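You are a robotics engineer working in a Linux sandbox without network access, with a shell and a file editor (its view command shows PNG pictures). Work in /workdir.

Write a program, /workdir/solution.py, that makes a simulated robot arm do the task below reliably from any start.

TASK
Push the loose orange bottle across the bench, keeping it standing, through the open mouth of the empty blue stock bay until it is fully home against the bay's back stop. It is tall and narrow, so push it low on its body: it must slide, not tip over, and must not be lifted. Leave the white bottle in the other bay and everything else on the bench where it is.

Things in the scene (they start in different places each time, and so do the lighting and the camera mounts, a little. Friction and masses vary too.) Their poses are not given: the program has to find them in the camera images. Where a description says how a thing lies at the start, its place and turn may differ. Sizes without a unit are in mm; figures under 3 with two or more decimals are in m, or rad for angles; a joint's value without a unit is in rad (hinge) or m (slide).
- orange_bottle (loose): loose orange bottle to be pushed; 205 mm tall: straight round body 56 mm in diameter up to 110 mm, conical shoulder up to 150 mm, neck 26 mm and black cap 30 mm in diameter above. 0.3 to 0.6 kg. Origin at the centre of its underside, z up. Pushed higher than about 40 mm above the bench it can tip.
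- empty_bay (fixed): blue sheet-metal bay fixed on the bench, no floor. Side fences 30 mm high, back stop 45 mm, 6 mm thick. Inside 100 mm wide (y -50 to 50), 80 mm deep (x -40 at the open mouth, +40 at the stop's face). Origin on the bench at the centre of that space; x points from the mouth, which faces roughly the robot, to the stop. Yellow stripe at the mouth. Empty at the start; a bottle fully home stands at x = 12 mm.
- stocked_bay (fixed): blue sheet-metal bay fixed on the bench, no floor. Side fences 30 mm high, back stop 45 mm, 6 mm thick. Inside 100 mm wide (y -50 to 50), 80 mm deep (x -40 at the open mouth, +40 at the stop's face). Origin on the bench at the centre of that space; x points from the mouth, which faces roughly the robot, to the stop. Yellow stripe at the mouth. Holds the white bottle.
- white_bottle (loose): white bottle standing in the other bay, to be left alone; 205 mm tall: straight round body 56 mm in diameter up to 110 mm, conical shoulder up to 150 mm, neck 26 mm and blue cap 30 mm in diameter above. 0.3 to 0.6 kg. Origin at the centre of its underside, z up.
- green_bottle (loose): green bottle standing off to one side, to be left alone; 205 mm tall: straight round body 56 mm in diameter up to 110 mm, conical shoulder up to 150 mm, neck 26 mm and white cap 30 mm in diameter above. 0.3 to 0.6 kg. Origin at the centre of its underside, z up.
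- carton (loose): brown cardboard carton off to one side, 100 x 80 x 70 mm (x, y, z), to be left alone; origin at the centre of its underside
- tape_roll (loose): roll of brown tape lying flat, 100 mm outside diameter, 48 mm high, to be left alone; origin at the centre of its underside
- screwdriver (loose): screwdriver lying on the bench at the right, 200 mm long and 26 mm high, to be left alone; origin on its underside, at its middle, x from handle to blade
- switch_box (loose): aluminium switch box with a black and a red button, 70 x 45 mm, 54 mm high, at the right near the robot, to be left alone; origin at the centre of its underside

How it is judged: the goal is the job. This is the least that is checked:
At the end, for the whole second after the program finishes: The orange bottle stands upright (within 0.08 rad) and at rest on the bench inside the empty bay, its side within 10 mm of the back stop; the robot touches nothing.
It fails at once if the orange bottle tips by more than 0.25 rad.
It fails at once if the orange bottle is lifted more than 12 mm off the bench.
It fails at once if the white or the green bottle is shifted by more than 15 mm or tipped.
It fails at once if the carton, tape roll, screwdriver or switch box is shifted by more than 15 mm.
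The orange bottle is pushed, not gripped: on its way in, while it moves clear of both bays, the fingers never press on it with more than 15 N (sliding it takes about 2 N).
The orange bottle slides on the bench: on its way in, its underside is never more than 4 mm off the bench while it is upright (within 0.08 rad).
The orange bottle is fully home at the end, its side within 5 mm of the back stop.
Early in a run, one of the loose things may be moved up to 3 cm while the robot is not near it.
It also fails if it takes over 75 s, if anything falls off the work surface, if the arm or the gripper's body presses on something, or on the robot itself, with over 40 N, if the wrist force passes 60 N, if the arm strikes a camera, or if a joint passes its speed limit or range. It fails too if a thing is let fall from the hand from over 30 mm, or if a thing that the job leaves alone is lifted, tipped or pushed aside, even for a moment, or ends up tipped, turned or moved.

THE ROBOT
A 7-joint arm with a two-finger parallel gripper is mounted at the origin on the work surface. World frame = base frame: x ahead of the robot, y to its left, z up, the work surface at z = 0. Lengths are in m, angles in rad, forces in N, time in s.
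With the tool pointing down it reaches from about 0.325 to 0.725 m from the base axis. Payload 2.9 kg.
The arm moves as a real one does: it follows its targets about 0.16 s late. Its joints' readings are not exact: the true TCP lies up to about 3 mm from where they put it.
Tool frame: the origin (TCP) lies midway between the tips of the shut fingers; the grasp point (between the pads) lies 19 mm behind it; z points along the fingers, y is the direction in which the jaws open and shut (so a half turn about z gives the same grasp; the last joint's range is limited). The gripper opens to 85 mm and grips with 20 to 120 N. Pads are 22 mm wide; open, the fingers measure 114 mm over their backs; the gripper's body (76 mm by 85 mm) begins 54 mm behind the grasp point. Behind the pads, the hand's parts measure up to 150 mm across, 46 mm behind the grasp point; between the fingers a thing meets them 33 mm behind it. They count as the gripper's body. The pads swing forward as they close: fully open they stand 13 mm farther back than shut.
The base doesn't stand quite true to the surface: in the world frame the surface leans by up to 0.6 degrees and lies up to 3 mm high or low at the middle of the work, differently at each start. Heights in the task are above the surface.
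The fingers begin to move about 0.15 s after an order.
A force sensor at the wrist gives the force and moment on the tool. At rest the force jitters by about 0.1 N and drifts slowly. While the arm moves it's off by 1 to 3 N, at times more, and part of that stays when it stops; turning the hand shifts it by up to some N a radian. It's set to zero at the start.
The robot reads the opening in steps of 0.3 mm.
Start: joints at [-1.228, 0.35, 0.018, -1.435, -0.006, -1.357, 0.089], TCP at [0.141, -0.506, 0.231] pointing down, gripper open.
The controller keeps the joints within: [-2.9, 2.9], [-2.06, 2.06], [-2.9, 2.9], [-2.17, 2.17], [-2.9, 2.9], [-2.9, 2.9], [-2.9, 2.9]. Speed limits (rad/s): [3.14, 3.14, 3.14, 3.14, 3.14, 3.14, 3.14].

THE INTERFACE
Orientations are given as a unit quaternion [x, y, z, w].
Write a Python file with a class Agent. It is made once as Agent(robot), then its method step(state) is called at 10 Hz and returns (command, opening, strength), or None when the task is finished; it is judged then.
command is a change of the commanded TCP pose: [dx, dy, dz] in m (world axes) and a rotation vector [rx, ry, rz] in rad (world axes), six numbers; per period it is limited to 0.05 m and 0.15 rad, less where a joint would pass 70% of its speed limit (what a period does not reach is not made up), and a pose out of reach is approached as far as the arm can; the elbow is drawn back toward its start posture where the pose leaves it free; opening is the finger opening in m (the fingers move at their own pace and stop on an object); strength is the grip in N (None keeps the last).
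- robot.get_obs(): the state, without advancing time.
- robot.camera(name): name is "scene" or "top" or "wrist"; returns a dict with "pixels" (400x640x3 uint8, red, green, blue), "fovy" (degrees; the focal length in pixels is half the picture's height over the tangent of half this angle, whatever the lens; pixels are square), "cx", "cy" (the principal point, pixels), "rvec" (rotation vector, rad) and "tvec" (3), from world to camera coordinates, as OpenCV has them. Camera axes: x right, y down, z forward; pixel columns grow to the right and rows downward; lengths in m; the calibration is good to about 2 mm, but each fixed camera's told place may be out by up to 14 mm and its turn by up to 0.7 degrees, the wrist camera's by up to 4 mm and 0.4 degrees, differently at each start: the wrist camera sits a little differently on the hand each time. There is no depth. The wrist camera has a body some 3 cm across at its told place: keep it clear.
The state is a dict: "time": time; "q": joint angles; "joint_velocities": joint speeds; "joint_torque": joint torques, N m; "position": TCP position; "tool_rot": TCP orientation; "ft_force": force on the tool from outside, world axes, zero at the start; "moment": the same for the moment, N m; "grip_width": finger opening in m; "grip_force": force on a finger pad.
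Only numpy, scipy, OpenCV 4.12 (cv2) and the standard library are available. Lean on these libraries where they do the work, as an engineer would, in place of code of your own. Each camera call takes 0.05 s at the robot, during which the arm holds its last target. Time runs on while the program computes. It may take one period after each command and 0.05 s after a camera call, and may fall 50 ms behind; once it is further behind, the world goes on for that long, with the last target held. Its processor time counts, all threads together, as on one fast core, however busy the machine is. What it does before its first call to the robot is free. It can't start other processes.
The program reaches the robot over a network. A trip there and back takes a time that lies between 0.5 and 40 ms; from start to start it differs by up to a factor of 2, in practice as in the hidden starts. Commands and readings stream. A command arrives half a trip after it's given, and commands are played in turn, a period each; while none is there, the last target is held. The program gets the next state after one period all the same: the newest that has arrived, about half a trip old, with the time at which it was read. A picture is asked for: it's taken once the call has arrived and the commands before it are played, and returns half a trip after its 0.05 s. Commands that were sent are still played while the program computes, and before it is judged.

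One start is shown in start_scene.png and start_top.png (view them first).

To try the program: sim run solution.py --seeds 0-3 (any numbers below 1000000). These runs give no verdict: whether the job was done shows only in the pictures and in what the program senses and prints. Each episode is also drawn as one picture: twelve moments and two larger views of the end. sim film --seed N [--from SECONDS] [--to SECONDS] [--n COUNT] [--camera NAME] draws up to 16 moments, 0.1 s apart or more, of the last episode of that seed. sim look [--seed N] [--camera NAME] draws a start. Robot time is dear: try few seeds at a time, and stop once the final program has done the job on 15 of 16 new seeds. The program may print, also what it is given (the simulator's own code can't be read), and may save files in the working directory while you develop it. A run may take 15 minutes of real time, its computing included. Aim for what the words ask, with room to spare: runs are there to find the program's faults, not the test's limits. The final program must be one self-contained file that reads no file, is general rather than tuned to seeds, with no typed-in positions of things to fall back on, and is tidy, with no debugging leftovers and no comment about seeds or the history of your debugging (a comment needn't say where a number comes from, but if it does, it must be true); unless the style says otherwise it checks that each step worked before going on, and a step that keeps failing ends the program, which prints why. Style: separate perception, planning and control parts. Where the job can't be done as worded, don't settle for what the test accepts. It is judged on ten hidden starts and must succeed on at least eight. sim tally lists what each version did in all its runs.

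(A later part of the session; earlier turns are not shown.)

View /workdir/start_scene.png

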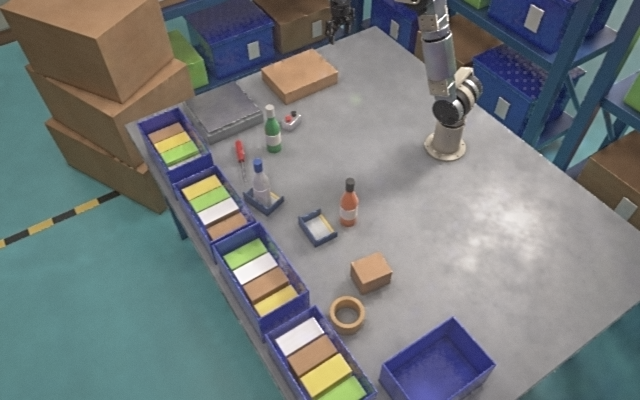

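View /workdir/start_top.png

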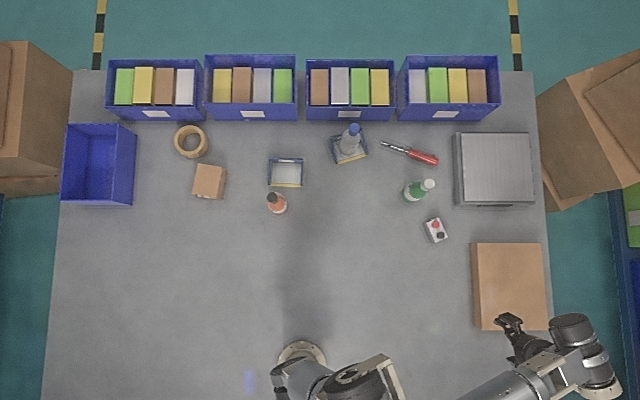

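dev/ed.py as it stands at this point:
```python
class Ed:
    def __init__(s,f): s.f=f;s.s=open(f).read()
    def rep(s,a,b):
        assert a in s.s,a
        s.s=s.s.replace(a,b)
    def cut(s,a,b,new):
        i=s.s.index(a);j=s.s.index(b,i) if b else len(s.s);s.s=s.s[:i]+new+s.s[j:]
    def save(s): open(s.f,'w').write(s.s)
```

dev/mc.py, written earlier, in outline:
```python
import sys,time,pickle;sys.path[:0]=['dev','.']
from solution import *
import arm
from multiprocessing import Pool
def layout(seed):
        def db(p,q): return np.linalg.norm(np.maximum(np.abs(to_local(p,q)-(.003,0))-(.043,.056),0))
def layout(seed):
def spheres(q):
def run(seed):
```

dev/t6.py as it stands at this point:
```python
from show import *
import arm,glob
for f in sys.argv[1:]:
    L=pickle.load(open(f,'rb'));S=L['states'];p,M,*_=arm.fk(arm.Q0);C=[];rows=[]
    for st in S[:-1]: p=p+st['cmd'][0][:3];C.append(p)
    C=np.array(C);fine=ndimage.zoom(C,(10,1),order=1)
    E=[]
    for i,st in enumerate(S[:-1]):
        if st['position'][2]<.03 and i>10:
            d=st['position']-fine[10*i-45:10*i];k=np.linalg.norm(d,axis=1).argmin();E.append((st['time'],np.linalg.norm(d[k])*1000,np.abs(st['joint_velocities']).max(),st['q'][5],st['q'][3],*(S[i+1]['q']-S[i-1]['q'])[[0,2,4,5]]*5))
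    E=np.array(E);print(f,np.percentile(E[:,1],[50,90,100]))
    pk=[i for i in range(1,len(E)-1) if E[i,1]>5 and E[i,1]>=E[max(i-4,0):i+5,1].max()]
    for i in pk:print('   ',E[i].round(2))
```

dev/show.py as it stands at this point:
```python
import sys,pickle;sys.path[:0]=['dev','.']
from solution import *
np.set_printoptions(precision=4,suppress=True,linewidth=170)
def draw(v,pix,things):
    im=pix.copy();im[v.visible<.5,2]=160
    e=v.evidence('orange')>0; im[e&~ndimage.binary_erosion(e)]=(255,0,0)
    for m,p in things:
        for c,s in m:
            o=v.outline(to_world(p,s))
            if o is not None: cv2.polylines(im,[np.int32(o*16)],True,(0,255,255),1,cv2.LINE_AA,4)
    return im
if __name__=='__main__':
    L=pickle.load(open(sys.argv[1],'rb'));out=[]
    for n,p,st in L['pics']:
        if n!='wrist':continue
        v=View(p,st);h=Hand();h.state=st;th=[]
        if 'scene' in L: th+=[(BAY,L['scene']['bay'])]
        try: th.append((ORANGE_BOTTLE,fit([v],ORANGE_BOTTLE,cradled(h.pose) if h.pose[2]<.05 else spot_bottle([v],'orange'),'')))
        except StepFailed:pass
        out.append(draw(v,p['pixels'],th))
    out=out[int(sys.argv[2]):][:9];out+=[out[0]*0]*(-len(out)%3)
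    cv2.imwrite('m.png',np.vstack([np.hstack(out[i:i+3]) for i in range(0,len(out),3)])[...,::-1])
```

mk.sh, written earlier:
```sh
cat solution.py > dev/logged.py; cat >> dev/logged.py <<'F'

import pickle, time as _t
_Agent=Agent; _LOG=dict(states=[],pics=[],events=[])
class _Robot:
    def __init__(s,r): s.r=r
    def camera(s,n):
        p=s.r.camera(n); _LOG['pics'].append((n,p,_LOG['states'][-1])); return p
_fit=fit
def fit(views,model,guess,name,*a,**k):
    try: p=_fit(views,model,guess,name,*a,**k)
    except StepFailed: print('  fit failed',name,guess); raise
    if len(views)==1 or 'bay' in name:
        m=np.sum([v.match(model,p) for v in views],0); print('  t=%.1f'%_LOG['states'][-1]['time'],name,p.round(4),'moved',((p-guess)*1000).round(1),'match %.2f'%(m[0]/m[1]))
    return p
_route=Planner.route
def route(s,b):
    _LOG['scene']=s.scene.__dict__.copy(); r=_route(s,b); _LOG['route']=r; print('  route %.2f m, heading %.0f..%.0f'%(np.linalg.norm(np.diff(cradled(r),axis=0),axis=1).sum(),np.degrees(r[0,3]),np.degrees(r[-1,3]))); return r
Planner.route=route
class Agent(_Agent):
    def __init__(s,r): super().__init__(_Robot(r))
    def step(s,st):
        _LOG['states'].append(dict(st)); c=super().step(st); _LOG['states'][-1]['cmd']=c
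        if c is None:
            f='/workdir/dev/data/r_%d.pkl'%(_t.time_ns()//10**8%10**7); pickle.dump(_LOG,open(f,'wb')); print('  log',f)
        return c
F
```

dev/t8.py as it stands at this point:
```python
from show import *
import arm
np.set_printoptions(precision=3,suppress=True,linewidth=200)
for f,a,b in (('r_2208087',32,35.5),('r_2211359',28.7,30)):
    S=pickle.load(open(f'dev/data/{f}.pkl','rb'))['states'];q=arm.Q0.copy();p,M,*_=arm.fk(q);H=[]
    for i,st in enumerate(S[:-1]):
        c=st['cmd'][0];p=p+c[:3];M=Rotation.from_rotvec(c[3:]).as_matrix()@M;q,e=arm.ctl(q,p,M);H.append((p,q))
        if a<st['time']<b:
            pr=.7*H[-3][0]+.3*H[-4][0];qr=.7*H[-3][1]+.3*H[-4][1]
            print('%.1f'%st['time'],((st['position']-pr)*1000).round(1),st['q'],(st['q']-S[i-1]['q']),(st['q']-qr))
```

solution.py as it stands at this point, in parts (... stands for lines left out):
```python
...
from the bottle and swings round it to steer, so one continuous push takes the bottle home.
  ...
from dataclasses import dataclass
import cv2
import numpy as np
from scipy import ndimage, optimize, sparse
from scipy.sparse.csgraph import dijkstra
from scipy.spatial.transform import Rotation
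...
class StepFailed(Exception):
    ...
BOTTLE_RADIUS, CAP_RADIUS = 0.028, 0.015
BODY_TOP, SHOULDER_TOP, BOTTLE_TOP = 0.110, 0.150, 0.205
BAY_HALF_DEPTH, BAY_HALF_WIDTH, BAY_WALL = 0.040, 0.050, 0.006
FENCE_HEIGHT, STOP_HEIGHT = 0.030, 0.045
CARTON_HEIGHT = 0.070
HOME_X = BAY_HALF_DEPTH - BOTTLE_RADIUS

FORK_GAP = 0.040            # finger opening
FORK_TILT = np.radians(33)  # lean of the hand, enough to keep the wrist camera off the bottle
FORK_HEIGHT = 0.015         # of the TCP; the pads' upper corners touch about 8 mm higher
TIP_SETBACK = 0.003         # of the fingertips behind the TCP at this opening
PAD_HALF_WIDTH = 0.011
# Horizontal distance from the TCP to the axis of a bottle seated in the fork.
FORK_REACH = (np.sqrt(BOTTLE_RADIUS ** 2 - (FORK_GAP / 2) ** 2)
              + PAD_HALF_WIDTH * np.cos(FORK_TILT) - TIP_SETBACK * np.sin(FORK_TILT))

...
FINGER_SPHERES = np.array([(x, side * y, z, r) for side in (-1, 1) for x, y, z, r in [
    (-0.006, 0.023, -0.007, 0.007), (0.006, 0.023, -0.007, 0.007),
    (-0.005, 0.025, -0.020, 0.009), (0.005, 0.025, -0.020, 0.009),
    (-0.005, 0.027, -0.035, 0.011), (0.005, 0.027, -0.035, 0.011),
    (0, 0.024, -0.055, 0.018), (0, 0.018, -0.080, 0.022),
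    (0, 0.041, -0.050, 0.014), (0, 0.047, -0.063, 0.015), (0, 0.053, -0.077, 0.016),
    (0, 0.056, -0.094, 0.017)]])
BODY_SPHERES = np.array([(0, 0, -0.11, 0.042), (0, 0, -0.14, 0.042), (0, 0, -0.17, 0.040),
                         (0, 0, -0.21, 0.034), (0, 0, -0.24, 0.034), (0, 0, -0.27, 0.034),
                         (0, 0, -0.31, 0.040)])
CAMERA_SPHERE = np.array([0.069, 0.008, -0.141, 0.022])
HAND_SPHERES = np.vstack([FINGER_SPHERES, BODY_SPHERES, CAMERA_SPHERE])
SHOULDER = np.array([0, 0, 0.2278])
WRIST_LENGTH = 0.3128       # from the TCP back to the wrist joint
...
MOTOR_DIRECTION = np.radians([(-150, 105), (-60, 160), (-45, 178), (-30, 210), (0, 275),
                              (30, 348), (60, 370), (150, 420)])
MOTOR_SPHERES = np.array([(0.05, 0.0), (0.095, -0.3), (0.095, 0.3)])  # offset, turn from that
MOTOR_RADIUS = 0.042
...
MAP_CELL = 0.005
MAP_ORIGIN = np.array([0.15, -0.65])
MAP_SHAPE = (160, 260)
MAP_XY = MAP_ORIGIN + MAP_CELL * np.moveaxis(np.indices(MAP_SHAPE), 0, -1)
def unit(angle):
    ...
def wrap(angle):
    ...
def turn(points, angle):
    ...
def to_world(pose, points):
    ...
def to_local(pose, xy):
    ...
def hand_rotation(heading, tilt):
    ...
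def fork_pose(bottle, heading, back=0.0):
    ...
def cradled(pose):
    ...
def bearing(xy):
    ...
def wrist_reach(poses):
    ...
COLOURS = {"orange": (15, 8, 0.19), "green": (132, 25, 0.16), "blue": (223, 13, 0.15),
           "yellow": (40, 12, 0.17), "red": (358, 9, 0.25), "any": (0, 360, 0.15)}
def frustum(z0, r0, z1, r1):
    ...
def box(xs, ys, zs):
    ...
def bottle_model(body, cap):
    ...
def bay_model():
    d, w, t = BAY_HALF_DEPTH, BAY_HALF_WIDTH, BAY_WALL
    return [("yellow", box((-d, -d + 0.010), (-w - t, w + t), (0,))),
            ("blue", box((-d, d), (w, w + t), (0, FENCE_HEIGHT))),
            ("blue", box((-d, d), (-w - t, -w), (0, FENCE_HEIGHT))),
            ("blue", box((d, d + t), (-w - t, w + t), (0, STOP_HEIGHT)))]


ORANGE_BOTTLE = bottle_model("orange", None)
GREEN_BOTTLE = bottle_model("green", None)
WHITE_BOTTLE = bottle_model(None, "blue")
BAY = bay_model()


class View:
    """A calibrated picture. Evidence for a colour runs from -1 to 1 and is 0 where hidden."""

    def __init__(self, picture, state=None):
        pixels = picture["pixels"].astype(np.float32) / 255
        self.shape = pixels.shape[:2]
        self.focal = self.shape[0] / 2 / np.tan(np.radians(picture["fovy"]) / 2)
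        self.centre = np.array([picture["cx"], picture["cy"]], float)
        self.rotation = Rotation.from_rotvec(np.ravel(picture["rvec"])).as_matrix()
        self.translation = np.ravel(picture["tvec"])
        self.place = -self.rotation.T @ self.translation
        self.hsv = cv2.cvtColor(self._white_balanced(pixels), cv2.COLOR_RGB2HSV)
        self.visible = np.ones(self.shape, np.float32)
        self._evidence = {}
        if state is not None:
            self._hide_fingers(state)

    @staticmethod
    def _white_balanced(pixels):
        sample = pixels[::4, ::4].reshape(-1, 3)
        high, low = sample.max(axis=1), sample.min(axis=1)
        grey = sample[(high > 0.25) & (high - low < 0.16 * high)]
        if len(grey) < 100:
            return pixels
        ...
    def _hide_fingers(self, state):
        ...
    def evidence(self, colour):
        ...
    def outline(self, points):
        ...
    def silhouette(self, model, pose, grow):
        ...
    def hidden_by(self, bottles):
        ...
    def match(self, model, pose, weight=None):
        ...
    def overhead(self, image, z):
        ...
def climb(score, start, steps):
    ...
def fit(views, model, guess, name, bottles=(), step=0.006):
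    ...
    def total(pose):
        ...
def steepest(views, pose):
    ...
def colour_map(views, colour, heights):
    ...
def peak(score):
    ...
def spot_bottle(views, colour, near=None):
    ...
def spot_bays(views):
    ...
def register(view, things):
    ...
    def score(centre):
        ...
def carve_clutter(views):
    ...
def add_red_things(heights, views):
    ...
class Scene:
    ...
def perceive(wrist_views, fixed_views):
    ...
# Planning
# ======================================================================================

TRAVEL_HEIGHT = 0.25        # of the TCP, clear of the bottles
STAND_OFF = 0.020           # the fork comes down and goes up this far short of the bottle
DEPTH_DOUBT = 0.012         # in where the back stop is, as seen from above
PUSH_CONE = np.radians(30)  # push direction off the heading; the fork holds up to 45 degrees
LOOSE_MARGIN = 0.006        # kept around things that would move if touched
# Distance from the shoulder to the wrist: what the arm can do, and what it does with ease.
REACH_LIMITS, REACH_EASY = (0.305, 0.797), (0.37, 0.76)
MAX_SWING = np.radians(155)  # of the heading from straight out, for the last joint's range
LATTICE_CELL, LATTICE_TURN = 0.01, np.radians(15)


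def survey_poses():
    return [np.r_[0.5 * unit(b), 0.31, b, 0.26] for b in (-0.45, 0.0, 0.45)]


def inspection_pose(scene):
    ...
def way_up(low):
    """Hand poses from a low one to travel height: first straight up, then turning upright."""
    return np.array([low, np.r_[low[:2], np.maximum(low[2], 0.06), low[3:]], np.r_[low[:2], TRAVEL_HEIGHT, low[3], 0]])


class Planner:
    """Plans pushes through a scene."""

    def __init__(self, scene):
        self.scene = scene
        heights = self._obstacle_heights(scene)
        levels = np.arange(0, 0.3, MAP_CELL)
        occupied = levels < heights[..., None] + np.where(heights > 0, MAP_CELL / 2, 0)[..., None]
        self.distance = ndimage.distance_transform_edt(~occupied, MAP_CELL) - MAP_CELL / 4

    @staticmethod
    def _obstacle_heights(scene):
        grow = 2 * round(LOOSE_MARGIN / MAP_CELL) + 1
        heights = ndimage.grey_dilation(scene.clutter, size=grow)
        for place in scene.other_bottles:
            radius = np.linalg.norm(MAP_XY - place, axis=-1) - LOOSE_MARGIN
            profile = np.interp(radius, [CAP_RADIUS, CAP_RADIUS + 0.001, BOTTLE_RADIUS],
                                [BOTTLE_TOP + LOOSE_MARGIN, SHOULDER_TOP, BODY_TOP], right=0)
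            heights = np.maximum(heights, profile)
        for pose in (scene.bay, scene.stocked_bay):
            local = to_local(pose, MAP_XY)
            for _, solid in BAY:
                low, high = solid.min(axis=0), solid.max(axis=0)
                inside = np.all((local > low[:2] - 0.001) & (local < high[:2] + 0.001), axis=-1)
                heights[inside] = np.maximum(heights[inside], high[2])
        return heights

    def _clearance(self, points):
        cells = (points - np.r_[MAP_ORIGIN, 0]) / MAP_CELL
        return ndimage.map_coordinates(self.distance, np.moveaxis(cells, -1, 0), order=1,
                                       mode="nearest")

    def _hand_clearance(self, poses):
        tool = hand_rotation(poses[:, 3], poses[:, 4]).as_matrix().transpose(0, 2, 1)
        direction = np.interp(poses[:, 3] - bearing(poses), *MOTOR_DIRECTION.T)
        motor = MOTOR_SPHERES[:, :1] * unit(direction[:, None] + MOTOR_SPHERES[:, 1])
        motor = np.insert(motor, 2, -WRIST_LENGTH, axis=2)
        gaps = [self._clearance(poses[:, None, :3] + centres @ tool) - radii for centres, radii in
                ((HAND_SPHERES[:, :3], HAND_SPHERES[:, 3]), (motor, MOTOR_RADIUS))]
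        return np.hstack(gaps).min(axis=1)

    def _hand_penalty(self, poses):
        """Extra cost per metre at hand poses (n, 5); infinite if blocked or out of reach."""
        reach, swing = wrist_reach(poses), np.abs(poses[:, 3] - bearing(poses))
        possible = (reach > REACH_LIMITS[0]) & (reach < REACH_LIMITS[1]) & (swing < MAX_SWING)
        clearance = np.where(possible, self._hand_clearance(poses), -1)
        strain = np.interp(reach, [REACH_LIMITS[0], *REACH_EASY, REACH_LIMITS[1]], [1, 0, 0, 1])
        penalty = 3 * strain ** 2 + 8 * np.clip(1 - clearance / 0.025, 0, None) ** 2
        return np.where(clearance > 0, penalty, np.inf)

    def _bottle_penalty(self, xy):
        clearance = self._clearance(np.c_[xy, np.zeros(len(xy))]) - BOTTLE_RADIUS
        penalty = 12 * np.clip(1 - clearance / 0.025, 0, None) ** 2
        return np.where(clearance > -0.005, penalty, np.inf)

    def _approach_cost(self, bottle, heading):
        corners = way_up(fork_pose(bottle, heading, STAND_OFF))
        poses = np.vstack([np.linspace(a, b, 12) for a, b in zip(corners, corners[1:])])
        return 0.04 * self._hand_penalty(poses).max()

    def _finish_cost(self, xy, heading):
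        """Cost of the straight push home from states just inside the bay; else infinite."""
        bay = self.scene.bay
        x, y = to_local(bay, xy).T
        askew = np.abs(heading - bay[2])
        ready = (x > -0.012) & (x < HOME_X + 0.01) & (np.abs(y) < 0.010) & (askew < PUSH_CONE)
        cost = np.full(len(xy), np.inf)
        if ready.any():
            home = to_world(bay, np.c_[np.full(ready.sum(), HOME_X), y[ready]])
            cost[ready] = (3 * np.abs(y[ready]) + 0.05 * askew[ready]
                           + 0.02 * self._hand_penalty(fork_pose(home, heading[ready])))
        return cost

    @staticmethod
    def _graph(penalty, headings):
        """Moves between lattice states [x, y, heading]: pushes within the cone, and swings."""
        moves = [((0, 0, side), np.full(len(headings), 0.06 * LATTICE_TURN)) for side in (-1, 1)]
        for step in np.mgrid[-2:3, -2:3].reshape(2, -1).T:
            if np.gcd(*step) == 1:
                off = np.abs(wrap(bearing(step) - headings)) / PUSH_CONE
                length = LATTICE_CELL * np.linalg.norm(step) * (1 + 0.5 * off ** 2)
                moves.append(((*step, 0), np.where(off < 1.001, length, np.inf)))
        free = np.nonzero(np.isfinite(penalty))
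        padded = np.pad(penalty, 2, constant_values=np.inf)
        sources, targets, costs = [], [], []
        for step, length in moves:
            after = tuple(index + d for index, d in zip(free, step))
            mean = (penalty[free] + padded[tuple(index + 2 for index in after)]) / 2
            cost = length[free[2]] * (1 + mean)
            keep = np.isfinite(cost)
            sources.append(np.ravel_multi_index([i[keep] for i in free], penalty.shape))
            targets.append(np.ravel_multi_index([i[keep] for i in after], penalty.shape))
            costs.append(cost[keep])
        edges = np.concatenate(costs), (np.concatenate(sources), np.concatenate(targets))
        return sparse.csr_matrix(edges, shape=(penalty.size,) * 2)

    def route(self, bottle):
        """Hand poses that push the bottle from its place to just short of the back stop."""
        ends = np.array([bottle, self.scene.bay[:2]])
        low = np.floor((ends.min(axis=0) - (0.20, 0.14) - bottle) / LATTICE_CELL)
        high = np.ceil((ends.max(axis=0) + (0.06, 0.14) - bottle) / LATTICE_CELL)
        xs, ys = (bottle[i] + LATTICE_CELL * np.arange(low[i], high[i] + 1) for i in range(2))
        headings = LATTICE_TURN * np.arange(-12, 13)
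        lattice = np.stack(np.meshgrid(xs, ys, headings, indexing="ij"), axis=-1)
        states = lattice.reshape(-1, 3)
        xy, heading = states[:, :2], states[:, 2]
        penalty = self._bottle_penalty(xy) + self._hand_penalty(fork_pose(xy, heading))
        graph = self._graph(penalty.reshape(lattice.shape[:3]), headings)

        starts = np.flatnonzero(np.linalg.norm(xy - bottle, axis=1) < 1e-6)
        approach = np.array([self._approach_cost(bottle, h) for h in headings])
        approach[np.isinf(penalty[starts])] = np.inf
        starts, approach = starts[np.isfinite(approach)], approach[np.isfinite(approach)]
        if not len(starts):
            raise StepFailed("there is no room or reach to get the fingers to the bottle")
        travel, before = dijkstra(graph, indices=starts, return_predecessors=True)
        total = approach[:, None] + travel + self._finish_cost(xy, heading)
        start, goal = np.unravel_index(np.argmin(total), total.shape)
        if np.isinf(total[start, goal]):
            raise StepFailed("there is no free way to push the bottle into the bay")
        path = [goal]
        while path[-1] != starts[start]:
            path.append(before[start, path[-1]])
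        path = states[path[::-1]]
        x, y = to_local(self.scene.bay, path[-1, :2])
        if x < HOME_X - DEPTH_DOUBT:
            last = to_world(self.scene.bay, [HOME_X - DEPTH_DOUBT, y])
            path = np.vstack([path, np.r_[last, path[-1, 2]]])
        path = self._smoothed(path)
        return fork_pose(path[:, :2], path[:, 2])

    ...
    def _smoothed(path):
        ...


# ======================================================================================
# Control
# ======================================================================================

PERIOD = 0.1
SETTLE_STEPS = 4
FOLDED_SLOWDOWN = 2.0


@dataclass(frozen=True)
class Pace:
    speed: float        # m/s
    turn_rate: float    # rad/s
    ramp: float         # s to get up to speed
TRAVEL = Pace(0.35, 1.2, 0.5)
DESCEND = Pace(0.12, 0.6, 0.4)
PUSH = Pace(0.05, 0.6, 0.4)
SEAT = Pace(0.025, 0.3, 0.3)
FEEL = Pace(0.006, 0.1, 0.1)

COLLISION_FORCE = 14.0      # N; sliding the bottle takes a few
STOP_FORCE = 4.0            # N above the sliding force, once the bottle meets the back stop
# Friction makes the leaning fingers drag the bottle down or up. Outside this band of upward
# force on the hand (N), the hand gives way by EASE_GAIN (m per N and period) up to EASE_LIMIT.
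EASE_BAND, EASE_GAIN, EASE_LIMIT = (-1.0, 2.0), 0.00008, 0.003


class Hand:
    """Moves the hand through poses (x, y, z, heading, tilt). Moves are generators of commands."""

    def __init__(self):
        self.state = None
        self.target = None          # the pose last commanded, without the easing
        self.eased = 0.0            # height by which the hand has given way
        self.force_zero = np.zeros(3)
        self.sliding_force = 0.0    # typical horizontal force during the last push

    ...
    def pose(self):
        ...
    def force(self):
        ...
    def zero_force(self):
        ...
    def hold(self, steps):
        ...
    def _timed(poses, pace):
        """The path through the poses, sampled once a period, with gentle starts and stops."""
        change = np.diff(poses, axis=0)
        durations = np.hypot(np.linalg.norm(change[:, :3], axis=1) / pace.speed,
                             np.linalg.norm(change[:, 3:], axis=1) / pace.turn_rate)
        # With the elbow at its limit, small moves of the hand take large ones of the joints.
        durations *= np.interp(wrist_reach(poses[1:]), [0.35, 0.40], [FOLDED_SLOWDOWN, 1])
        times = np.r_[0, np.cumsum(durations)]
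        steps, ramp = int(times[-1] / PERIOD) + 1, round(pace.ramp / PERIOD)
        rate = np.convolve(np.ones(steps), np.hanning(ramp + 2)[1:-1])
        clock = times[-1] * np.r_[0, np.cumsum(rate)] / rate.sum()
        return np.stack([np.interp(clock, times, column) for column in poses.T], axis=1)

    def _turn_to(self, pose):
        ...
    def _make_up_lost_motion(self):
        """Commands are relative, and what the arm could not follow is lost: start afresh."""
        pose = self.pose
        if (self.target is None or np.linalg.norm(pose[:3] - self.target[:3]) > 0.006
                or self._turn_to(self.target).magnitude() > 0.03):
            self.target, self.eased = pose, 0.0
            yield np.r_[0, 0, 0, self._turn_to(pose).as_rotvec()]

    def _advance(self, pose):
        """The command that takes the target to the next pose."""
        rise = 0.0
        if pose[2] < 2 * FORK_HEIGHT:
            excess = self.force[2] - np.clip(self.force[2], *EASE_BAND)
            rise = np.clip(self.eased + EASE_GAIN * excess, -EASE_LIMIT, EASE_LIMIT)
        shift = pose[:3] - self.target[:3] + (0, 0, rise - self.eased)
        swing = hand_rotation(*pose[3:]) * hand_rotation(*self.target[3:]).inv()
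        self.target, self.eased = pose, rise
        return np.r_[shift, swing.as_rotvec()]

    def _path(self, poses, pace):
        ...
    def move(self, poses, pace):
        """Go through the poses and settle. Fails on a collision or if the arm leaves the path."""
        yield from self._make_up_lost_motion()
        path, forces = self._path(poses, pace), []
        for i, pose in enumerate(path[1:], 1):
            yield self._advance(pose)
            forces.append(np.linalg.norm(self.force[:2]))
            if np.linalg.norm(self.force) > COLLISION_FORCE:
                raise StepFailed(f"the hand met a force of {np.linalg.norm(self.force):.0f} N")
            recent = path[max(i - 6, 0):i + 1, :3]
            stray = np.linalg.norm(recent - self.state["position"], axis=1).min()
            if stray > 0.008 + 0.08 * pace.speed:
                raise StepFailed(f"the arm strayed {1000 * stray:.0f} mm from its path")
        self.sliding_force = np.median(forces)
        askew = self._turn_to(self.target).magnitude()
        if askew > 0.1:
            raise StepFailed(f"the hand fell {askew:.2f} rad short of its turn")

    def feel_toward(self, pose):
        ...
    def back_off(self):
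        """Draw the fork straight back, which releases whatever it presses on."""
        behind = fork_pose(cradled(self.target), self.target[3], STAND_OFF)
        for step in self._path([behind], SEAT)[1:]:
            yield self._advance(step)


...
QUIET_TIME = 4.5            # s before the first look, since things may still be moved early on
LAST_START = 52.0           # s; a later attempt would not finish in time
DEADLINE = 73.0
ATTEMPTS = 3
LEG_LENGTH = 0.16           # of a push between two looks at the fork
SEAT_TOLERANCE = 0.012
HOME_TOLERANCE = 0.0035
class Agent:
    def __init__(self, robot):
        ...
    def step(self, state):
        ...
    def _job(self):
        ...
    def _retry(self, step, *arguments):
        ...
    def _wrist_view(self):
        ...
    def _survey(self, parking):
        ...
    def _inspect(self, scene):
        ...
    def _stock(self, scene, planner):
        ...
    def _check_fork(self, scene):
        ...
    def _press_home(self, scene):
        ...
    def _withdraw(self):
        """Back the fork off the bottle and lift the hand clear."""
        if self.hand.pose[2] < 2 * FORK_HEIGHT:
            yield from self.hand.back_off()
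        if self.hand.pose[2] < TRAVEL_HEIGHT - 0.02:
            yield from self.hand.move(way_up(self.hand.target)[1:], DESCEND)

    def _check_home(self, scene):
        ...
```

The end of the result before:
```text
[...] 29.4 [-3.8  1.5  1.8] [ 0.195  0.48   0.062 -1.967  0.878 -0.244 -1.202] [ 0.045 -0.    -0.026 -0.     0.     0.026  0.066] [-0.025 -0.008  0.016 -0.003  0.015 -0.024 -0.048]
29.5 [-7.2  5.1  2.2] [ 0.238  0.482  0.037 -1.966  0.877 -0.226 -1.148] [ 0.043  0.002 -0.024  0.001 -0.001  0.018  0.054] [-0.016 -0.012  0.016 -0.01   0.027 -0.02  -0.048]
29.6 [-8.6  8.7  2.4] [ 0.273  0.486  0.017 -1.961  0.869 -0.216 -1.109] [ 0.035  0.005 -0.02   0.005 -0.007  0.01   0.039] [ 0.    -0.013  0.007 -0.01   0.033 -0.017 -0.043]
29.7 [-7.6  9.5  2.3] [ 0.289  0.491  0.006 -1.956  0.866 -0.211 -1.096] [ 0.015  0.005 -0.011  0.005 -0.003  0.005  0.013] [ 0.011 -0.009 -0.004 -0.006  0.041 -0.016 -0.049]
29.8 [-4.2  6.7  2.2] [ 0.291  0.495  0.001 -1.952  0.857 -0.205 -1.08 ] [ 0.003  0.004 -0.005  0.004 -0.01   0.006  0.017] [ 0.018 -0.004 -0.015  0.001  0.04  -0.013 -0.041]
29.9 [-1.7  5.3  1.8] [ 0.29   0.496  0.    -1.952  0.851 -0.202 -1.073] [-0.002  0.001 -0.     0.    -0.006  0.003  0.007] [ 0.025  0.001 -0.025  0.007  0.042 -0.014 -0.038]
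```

```bash
cd /workdir; python3 - <<'E'
import sys;sys.path.insert(0,'dev')
from ed import Ed
e=Ed('solution.py')
e.rep("FORK_HEIGHT = 0.015 ","FORK_HEIGHT = 0.017 ")
e.rep("LATTICE_CELL, LATTICE_TURN = 0.01, np.radians(15)","""# Steps of place and heading in the search: coarse first, fine for tight spots.
LATTICES = ((0.010, np.radians(15)), (0.007, np.radians(7.5)))""")
e.rep("ready = (x > -0.012) & (x < HOME_X + 0.01) & (np.abs(y) < 0.010) & (askew < PUSH_CONE)","ready = (x > -0.012) & (x < HOME_X + 0.01) & (np.abs(y) < 0.019) & (askew < FINISH_CONE)")
e.rep("LOOSE_MARGIN =","FINISH_CONE = np.radians(38)  # the same for the short, slow push against the back stop\nLOOSE_MARGIN =")
e.rep("def _graph(penalty, headings):","def _graph(penalty, headings, cell):")
e.rep("        moves = [((0, 0, side), np.full(len(headings), 0.06 * LATTICE_TURN)) for side in (-1, 1)]","        swing = np.full(len(headings), 0.06 * (headings[1] - headings[0]))\n        moves = [((0, 0, side), swing) for side in (-1, 1)]")
e.rep("length = LATTICE_CELL *","length = cell *")
e.rep("clearance = np.where(possible, self._hand_clearance(poses), -1)","clearance = np.zeros(len(poses))\n        if possible.any():\n            clearance[possible] = self._hand_clearance(poses[possible])")
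e.cut("    def route(self","    @staticmethod\n    def _smoothed",'''    def _search(self, bottle, cell, turn_step):
        """The cheapest chain of lattice states (x, y, heading) into the bay, or None."""
        ends = np.array([bottle, self.scene.bay[:2]])
        low = np.floor((ends.min(axis=0) - (0.16, 0.12) - bottle) / cell)
        high = np.ceil((ends.max(axis=0) + (0.05, 0.12) - bottle) / cell)
        xs, ys = (bottle[i] + cell * np.arange(low[i], high[i] + 1) for i in range(2))
        headings = np.arange(-np.pi, np.pi + turn_step / 2, turn_step)
        lattice = np.stack(np.meshgrid(xs, ys, headings, indexing="ij"), axis=-1)
        states = lattice.reshape(-1, 3)
        xy, heading = states[:, :2], states[:, 2]
        penalty = self._bottle_penalty(xy)
        free = np.isfinite(penalty)
        penalty[free] += self._hand_penalty(fork_pose(xy[free], heading[free]))
        graph = self._graph(penalty.reshape(lattice.shape[:3]), headings, cell)

        starts = np.flatnonzero((np.linalg.norm(xy - bottle, axis=1) < 1e-6) & np.isfinite(penalty))
        approach = np.array([self._approach_cost(bottle, h) for h in heading[starts]])
        starts, approach = starts[np.isfinite(approach)], approach[np.isfinite(approach)]
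        finish = self._finish_cost(xy, heading)
        goals = np.flatnonzero(np.isfinite(finish))
        if not len(starts) or not len(goals):
            return None
        travel, following = dijkstra(graph.T, indices=goals, return_predecessors=True)
        total = approach + travel[:, starts] + finish[goals, None]
        goal, start = np.unravel_index(np.argmin(total), total.shape)
        if np.isinf(total[goal, start]):
            return None
        path = [starts[start]]
        while path[-1] != goals[goal]:
            path.append(following[goal, path[-1]])
        return states[path]

    def route(self, bottle):
        """Hand poses that push the bottle from its place to just short of the back stop."""
        for cell, turn_step in LATTICES:
            path = self._search(bottle, cell, turn_step)
            if path is not None:
                break
        else:
            raise StepFailed("there is no free way to push the bottle into the bay")
        x, y = to_local(self.scene.bay, path[-1, :2])
        if x < HOME_X - DEPTH_DOUBT:
            last = to_world(self.scene.bay, [HOME_X - DEPTH_DOUBT, y])
            path = np.vstack([path, np.r_[last, path[-1, 2]]])
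        path = self._smoothed(path)
        return fork_pose(path[:, :2], path[:, 2])

''')
# single-source search: an extra node leads to every start
e.cut("        starts, approach = starts[np.isfinite","        return states[path]",'''        entry = np.isfinite(approach)
        # One extra node, the hand in the air, leads to each heading at which it can come down.
        air = len(states)
        graph.resize(air + 1, air + 1)
        descents = approach[entry] + 0.01, (np.full(entry.sum(), air), starts[entry])
        graph = graph + sparse.csr_matrix(descents, shape=graph.shape)
        travel, before = dijkstra(graph, indices=air, return_predecessors=True)
        total = travel[:air] + self._finish_cost(xy, heading)
        if np.isinf(total.min()):
            return None
        path = [np.argmin(total)]
        while before[path[-1]] != air:
            path.append(before[path[-1]])
''')
e.rep("        return states[path]\n","        return states[path[::-1]]\n")
e.rep("[0.35, 0.40], [FOLDED","[0.35, 0.43], [FOLDED")
e.rep("EASE_BAND, EASE_GAIN, EASE_LIMIT = (-1.0, 2.0), 0.00008, 0.003\n","""EASE_BAND, EASE_GAIN, EASE_LIMIT = (-1.0, 2.0), 0.00008, 0.003
# Joint friction pulls the hand off its path. Near the bench, this share of the error is taken
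# out each period, allowing for the arm's delay (in periods).
TRIM_GAIN, ARM_DELAY = 0.25, 2.3
""")
e.rep("        self.force_zero = np.zeros(3)\n","        self.trail = []             # the positions aimed at in this move, latest last\n        self.force_zero = np.zeros(3)\n")
e.cut("    def _advance","    def move(",'''    def _advance(self, pose, trim=True):
        """The command that takes the target to the next pose."""
        correction = np.zeros(3)
        if pose[2] < NEAR_BENCH:
            excess = self.force[2] - np.clip(self.force[2], *EASE_BAND)
            self.eased = np.clip(self.eased + EASE_GAIN * excess, -EASE_LIMIT, EASE_LIMIT)
            if trim and self.trail[-3][2] < NEAR_BENCH:
                due = self.trail[-2] + (ARM_DELAY - 2) * (self.trail[-3] - self.trail[-2])
                correction = TRIM_GAIN * (due - self.state["position"])
        else:
            self.eased = 0.0
        self.trail.append(pose[:3] + (0, 0, self.eased))
        swing = hand_rotation(*pose[3:]) * hand_rotation(*self.target[3:]).inv()
        self.target = pose
        return np.r_[self.trail[-1] - self.trail[-2] + correction, swing.as_rotvec()]

    def _path(self, poses, pace):
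        """Begin a move: its poses, one per period, with a pause at the end."""
        self.trail = [self.target[:3] + (0, 0, self.eased)] * 3
        path = self._timed(np.vstack([self.target, poses]), pace)
        return np.vstack([path[1:]] + [path[-1]] * SETTLE_STEPS)

''')
e.cut("        path, forces = self._path","            yield self._advance(pose)",'''        forces = []
        for pose in self._path(poses, pace):
''')
e.cut("            recent = path","                raise StepFailed(f\"the arm strayed",'''            stray = np.linalg.norm(self.trail[-7:] - self.state["position"], axis=1).min()
            if stray > 0.012 + 0.08 * pace.speed:
''')
e.rep("FEEL)[1:]","FEEL)");e.rep("SEAT)[1:]:\n            yield self._advance(step)","SEAT):\n            yield self._advance(step, trim=False)")
e.rep("self.hand.pose[2] < 2 * FORK_HEIGHT","self.hand.pose[2] < NEAR_BENCH")
e.rep("SETTLE_STEPS = 4\n","SETTLE_STEPS = 4\nNEAR_BENCH = 0.035          # TCP height below which the fork may touch the bottle\n")
e.save()
E
cat > dev/t9.py <<'E'
from mc import *
out=[]
for f,b in (('r_2211359',(.6108,-.0219)),('r_2211359',None),('r_2211703',None),('r_2212031',None),('r_2209219',(.5648,-.0168))):
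    L=pickle.load(open(f'dev/data/{f}.pkl','rb'));sc=Scene(**L['scene']);pl=Planner(sc);t=time.process_time()
    if b:sc.bottle=np.array(b)
    try:r=pl.route(sc.bottle);print(f,time.process_time()-t,pl._hand_clearance(r).min(),to_local(sc.bay,cradled(r[-1])),np.degrees(r[-1,3]-sc.bay[2]),len(Hand._timed(r,PUSH))/10)
    except StepFailed as e:print(f,e,time.process_time()-t);r=None
    out.append(pic(sc,r))
cv2.imwrite('m2.png',np.hstack(out))
E
export OMP_NUM_THREADS=1 OPENBLAS_NUM_THREADS=1; python3 dev/t9.py;  python3 dev/mc.py 192 | grep -v "'dq': 2"
```

```text
r_2211359 0.28150037900000013 -0.002233114676765669 [0.    0.014] 30.38917640246317 9.4
r_2211359 there is no free way to push the bottle into the bay 0.6740735829999998
r_2211703 0.20273313900000023 0.0007540541189498054 [ 0.    -0.014] -31.500219623440852 8.2
r_2212031 0.2613309070000005 -0.001200378528386184 [0.007 0.011] 26.329662738258246 6.4
r_2209219 0.3057473910000006 0.012581390056571684 [0.    0.002] 5.000087293530005 26.0
t [0.436 0.573 0.791 1.292 1.71 ]
T [26.5  28.7  31.65 37.28 53.1 ]
err [0.007 0.008 0.009 0.012 0.014]
rot [0. 0. 0. 0. 0.]
dq [0.694 0.834 1.248 1.438 2.447]
arm [0.006 0.04  0.074 0.129 0.173]
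lim [0.515 0.563 0.738 0.872 0.985]
k [ 4.  4.  4.  7. 11.]
ai [0. 0. 2. 2. 4.]
off [ 5.899 13.107 18.361 33.095 48.43 ]
bc [-0.005  0.01   0.011  0.013  0.014]
hc [-0.001  0.008  0.013  0.016  0.017]
```

```bash
cd /workdir; sed -i "s/    if 1:/    if len(views)<3 or m0(views,model,p)<.35:/; s/^_fit=fit/_fit=fit\ndef m0(V,m,p): a=np.sum([v.match(m,p) for v in V],0); return a[0]\/a[1]/" dev/mk.sh; sh dev/mk.sh; for s in 2 73 34; do sim run dev/logged.py --seeds $s; done 2>&1 | tee dev/out.txt; python3 dev/t6.py $(grep -o '/workdir/dev/data/r_.*pkl' dev/out.txt)
cat > dev/diff.py <<'E'
from show import *
out=[]
for f in sys.argv[1:]:
    P=pickle.load(open(f,'rb'))['pics'];S=[p[1]['pixels'][90:340,200:440] for p in P if p[0]=='scene'];a,b=S[0],S[-1]
    out.append(np.vstack([b,np.uint8(np.clip(cv2.absdiff(a,b).astype(int)*3,0,255))]))
out+=[out[0]*0]*(-len(out)%4)
cv2.imwrite('m.png',cv2.resize(np.vstack([np.hstack(out[i:i+4]) for i in range(0,len(out),4)]),None,fx=1.8,fy=1.8)[...,::-1])
E
python3 dev/diff.py $(grep -o '/workdir/dev/data/r_.*pkl' dev/out.txt)
```

View /workdir/m.png

```text
seed 2: ran (42.96 s, 2.44 s of it while the program computed)
  peaks (forces smoothed over 0.04 s; joint_speed as a share of its limit): {'wrist_N': 15.41, 'joint_speed': 0.54}
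  printed:
      t=10.6 empty bay [ 0.6631  0.203  -0.2686] moved [ -1.9   3.  -28.6] match 0.51
      t=10.6 stocked bay [ 0.6904 -0.1612 -0.2963] moved [ 0.4 -1.2 23.7] match 0.74
      t=14.5 orange bottle [ 0.6108 -0.0219] moved [ 0.8 -1.9] match 0.71
      route 0.34 m, heading 60..15
      t=21.1 bottle in the fork [ 0.6181 -0.0238] moved [ 4.7 -1.8] match 0.75
      t=24.4 bottle in the fork [0.5975 0.07  ] moved [ 2.3 -1.4] match 0.79
      t=29.0 bottle in the fork [0.5598 0.1884] moved [-0.5 -3.5] match 0.72
      t=32.6 bottle in the fork [0.6669 0.2205] moved [-2.1 -2.4] match 0.76
      t=41.5 orange bottle [0.678  0.2153] moved [-2.  -4.7] match 0.63
      t=41.5 bay [ 0.6605  0.2028 -0.2526] moved [-2.7 -0.2 16. ] match 0.74
    Done: the bottle is home (gap to the back stop seen as -1.8 mm).
      outside bay: max force 7.6 pad 2.8; z 0.0137..0.0211
      log /workdir/dev/data/r_2215182.pkl
seed 2 drawn, picture: /workdir/pics/film_16_2.png
1 run
seed 73: stopped at 28.13 s: the force at the wrist passed 60 N (28.13 s, 1.52 s of it while the program computed)
  peaks (forces smoothed over 0.04 s; joint_speed as a share of its limit): {'wrist_N': 61.16, 'joint_speed': 0.64}
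  printed:
      t=10.5 orange bottle [ 0.5768 -0.0291] moved [6.8 5.9] match 0.29
      t=10.5 empty bay [ 0.6505 -0.2351  0.288 ] moved [  5.5  -0.1 -32. ] match 0.30
      t=10.5 stocked bay [ 0.6457  0.0794 -0.2325] moved [-4.3 -0.6  7.5] match 0.56
      t=14.0 orange bottle [ 0.5827 -0.0493] moved [-2.3  5.7] match 0.83
      route 0.30 m, heading -45..-15
      t=20.4 bottle in the fork [ 0.5831 -0.0591] moved [-1.  -7.9] match 0.90
      t=25.0 bottle in the fork [ 0.5404 -0.2016] moved [-0.9 -1.3] match 0.92
seed 73 drawn, picture: /workdir/pics/film_17_73.png
1 run
seed 34: ran (38.79 s, 1.66 s of it while the program computed)
  peaks (forces smoothed over 0.04 s; joint_speed as a share of its limit): {'wrist_N': 15.44, 'joint_speed': 0.23}
  printed:
      t=10.5 empty bay [0.6514 0.2614 0.0641] moved [ -3.6   1.4 -15.9] match 0.61
      t=10.5 stocked bay [ 0.6015 -0.1035  0.1498] moved [ 1.5  1.5 69.8] match 0.69
      t=13.5 orange bottle [0.4678 0.1926] moved [-2.2  2.6] match 0.75
      route 0.21 m, heading 60..30
      t=21.8 bottle in the fork [0.4692 0.1922] moved [ 1.3 -1.4] match 0.69
      t=25.8 bottle in the fork [0.5381 0.2273] moved [-0.7 -1. ] match 0.70
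      t=29.4 bottle in the fork [0.6605 0.2725] moved [-0.7 -1.1] match 0.54
      t=37.3 orange bottle [0.664  0.2761] moved [-1.   1.1] match 0.66
      t=37.3 bay [0.6529 0.2617 0.0812] moved [ 1.5  0.3 17.1] match 0.83
    Done: the bottle is home (gap to the back stop seen as -0.3 mm).
      outside bay: max force 3.3 pad 1.1; z 0.0140..0.0198
      log /workdir/dev/data/r_2216392.pkl
seed 34 drawn, picture: /workdir/pics/film_18_34.png
1 run
/workdir/dev/data/r_2215182.pkl [1.0827 3.1605 6.406 ]
    [31.77  6.41  0.62 -0.26 -1.72  0.38 -0.37 -0.11  0.02]
/workdir/dev/data/r_2216392.pkl [0.8814 2.5481 7.9655]
    [24.71  7.97  0.27 -0.17 -2.06  0.19 -0.18 -0.04  0.05]
```

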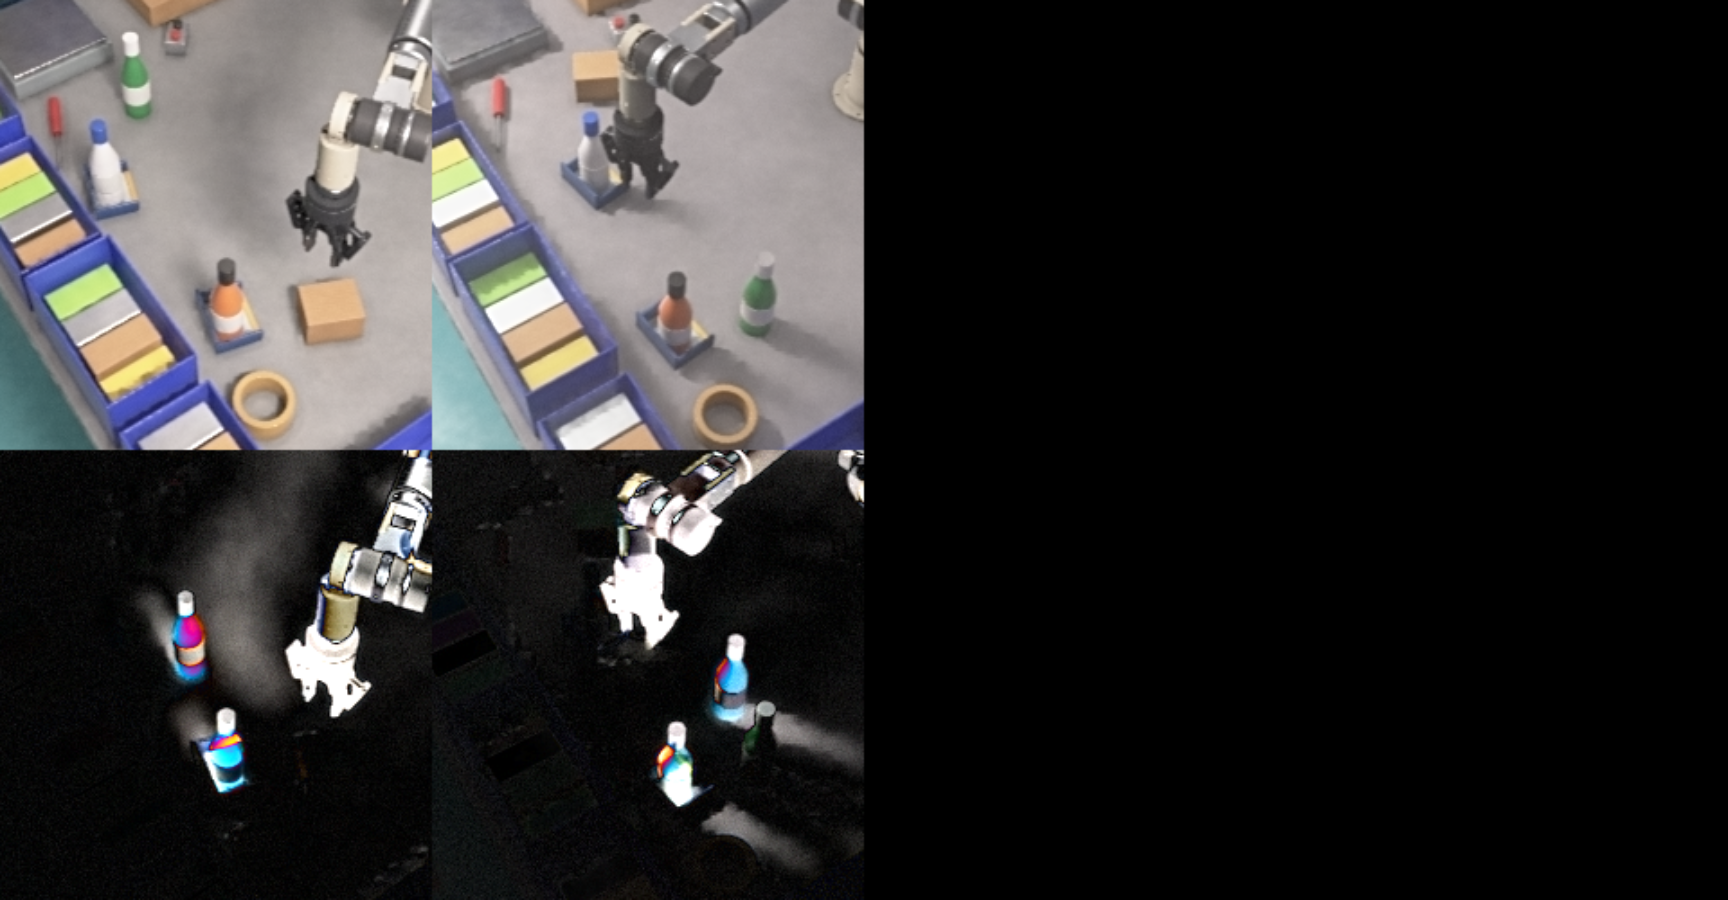

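```bash
cd /workdir; sim film --seed 73 --from 27.0 --to 28.2 --n 12 --camera wrist
```

```text
picture: /workdir/pics/part_1_73.png
```

View /workdir/pics/part_1_73.png

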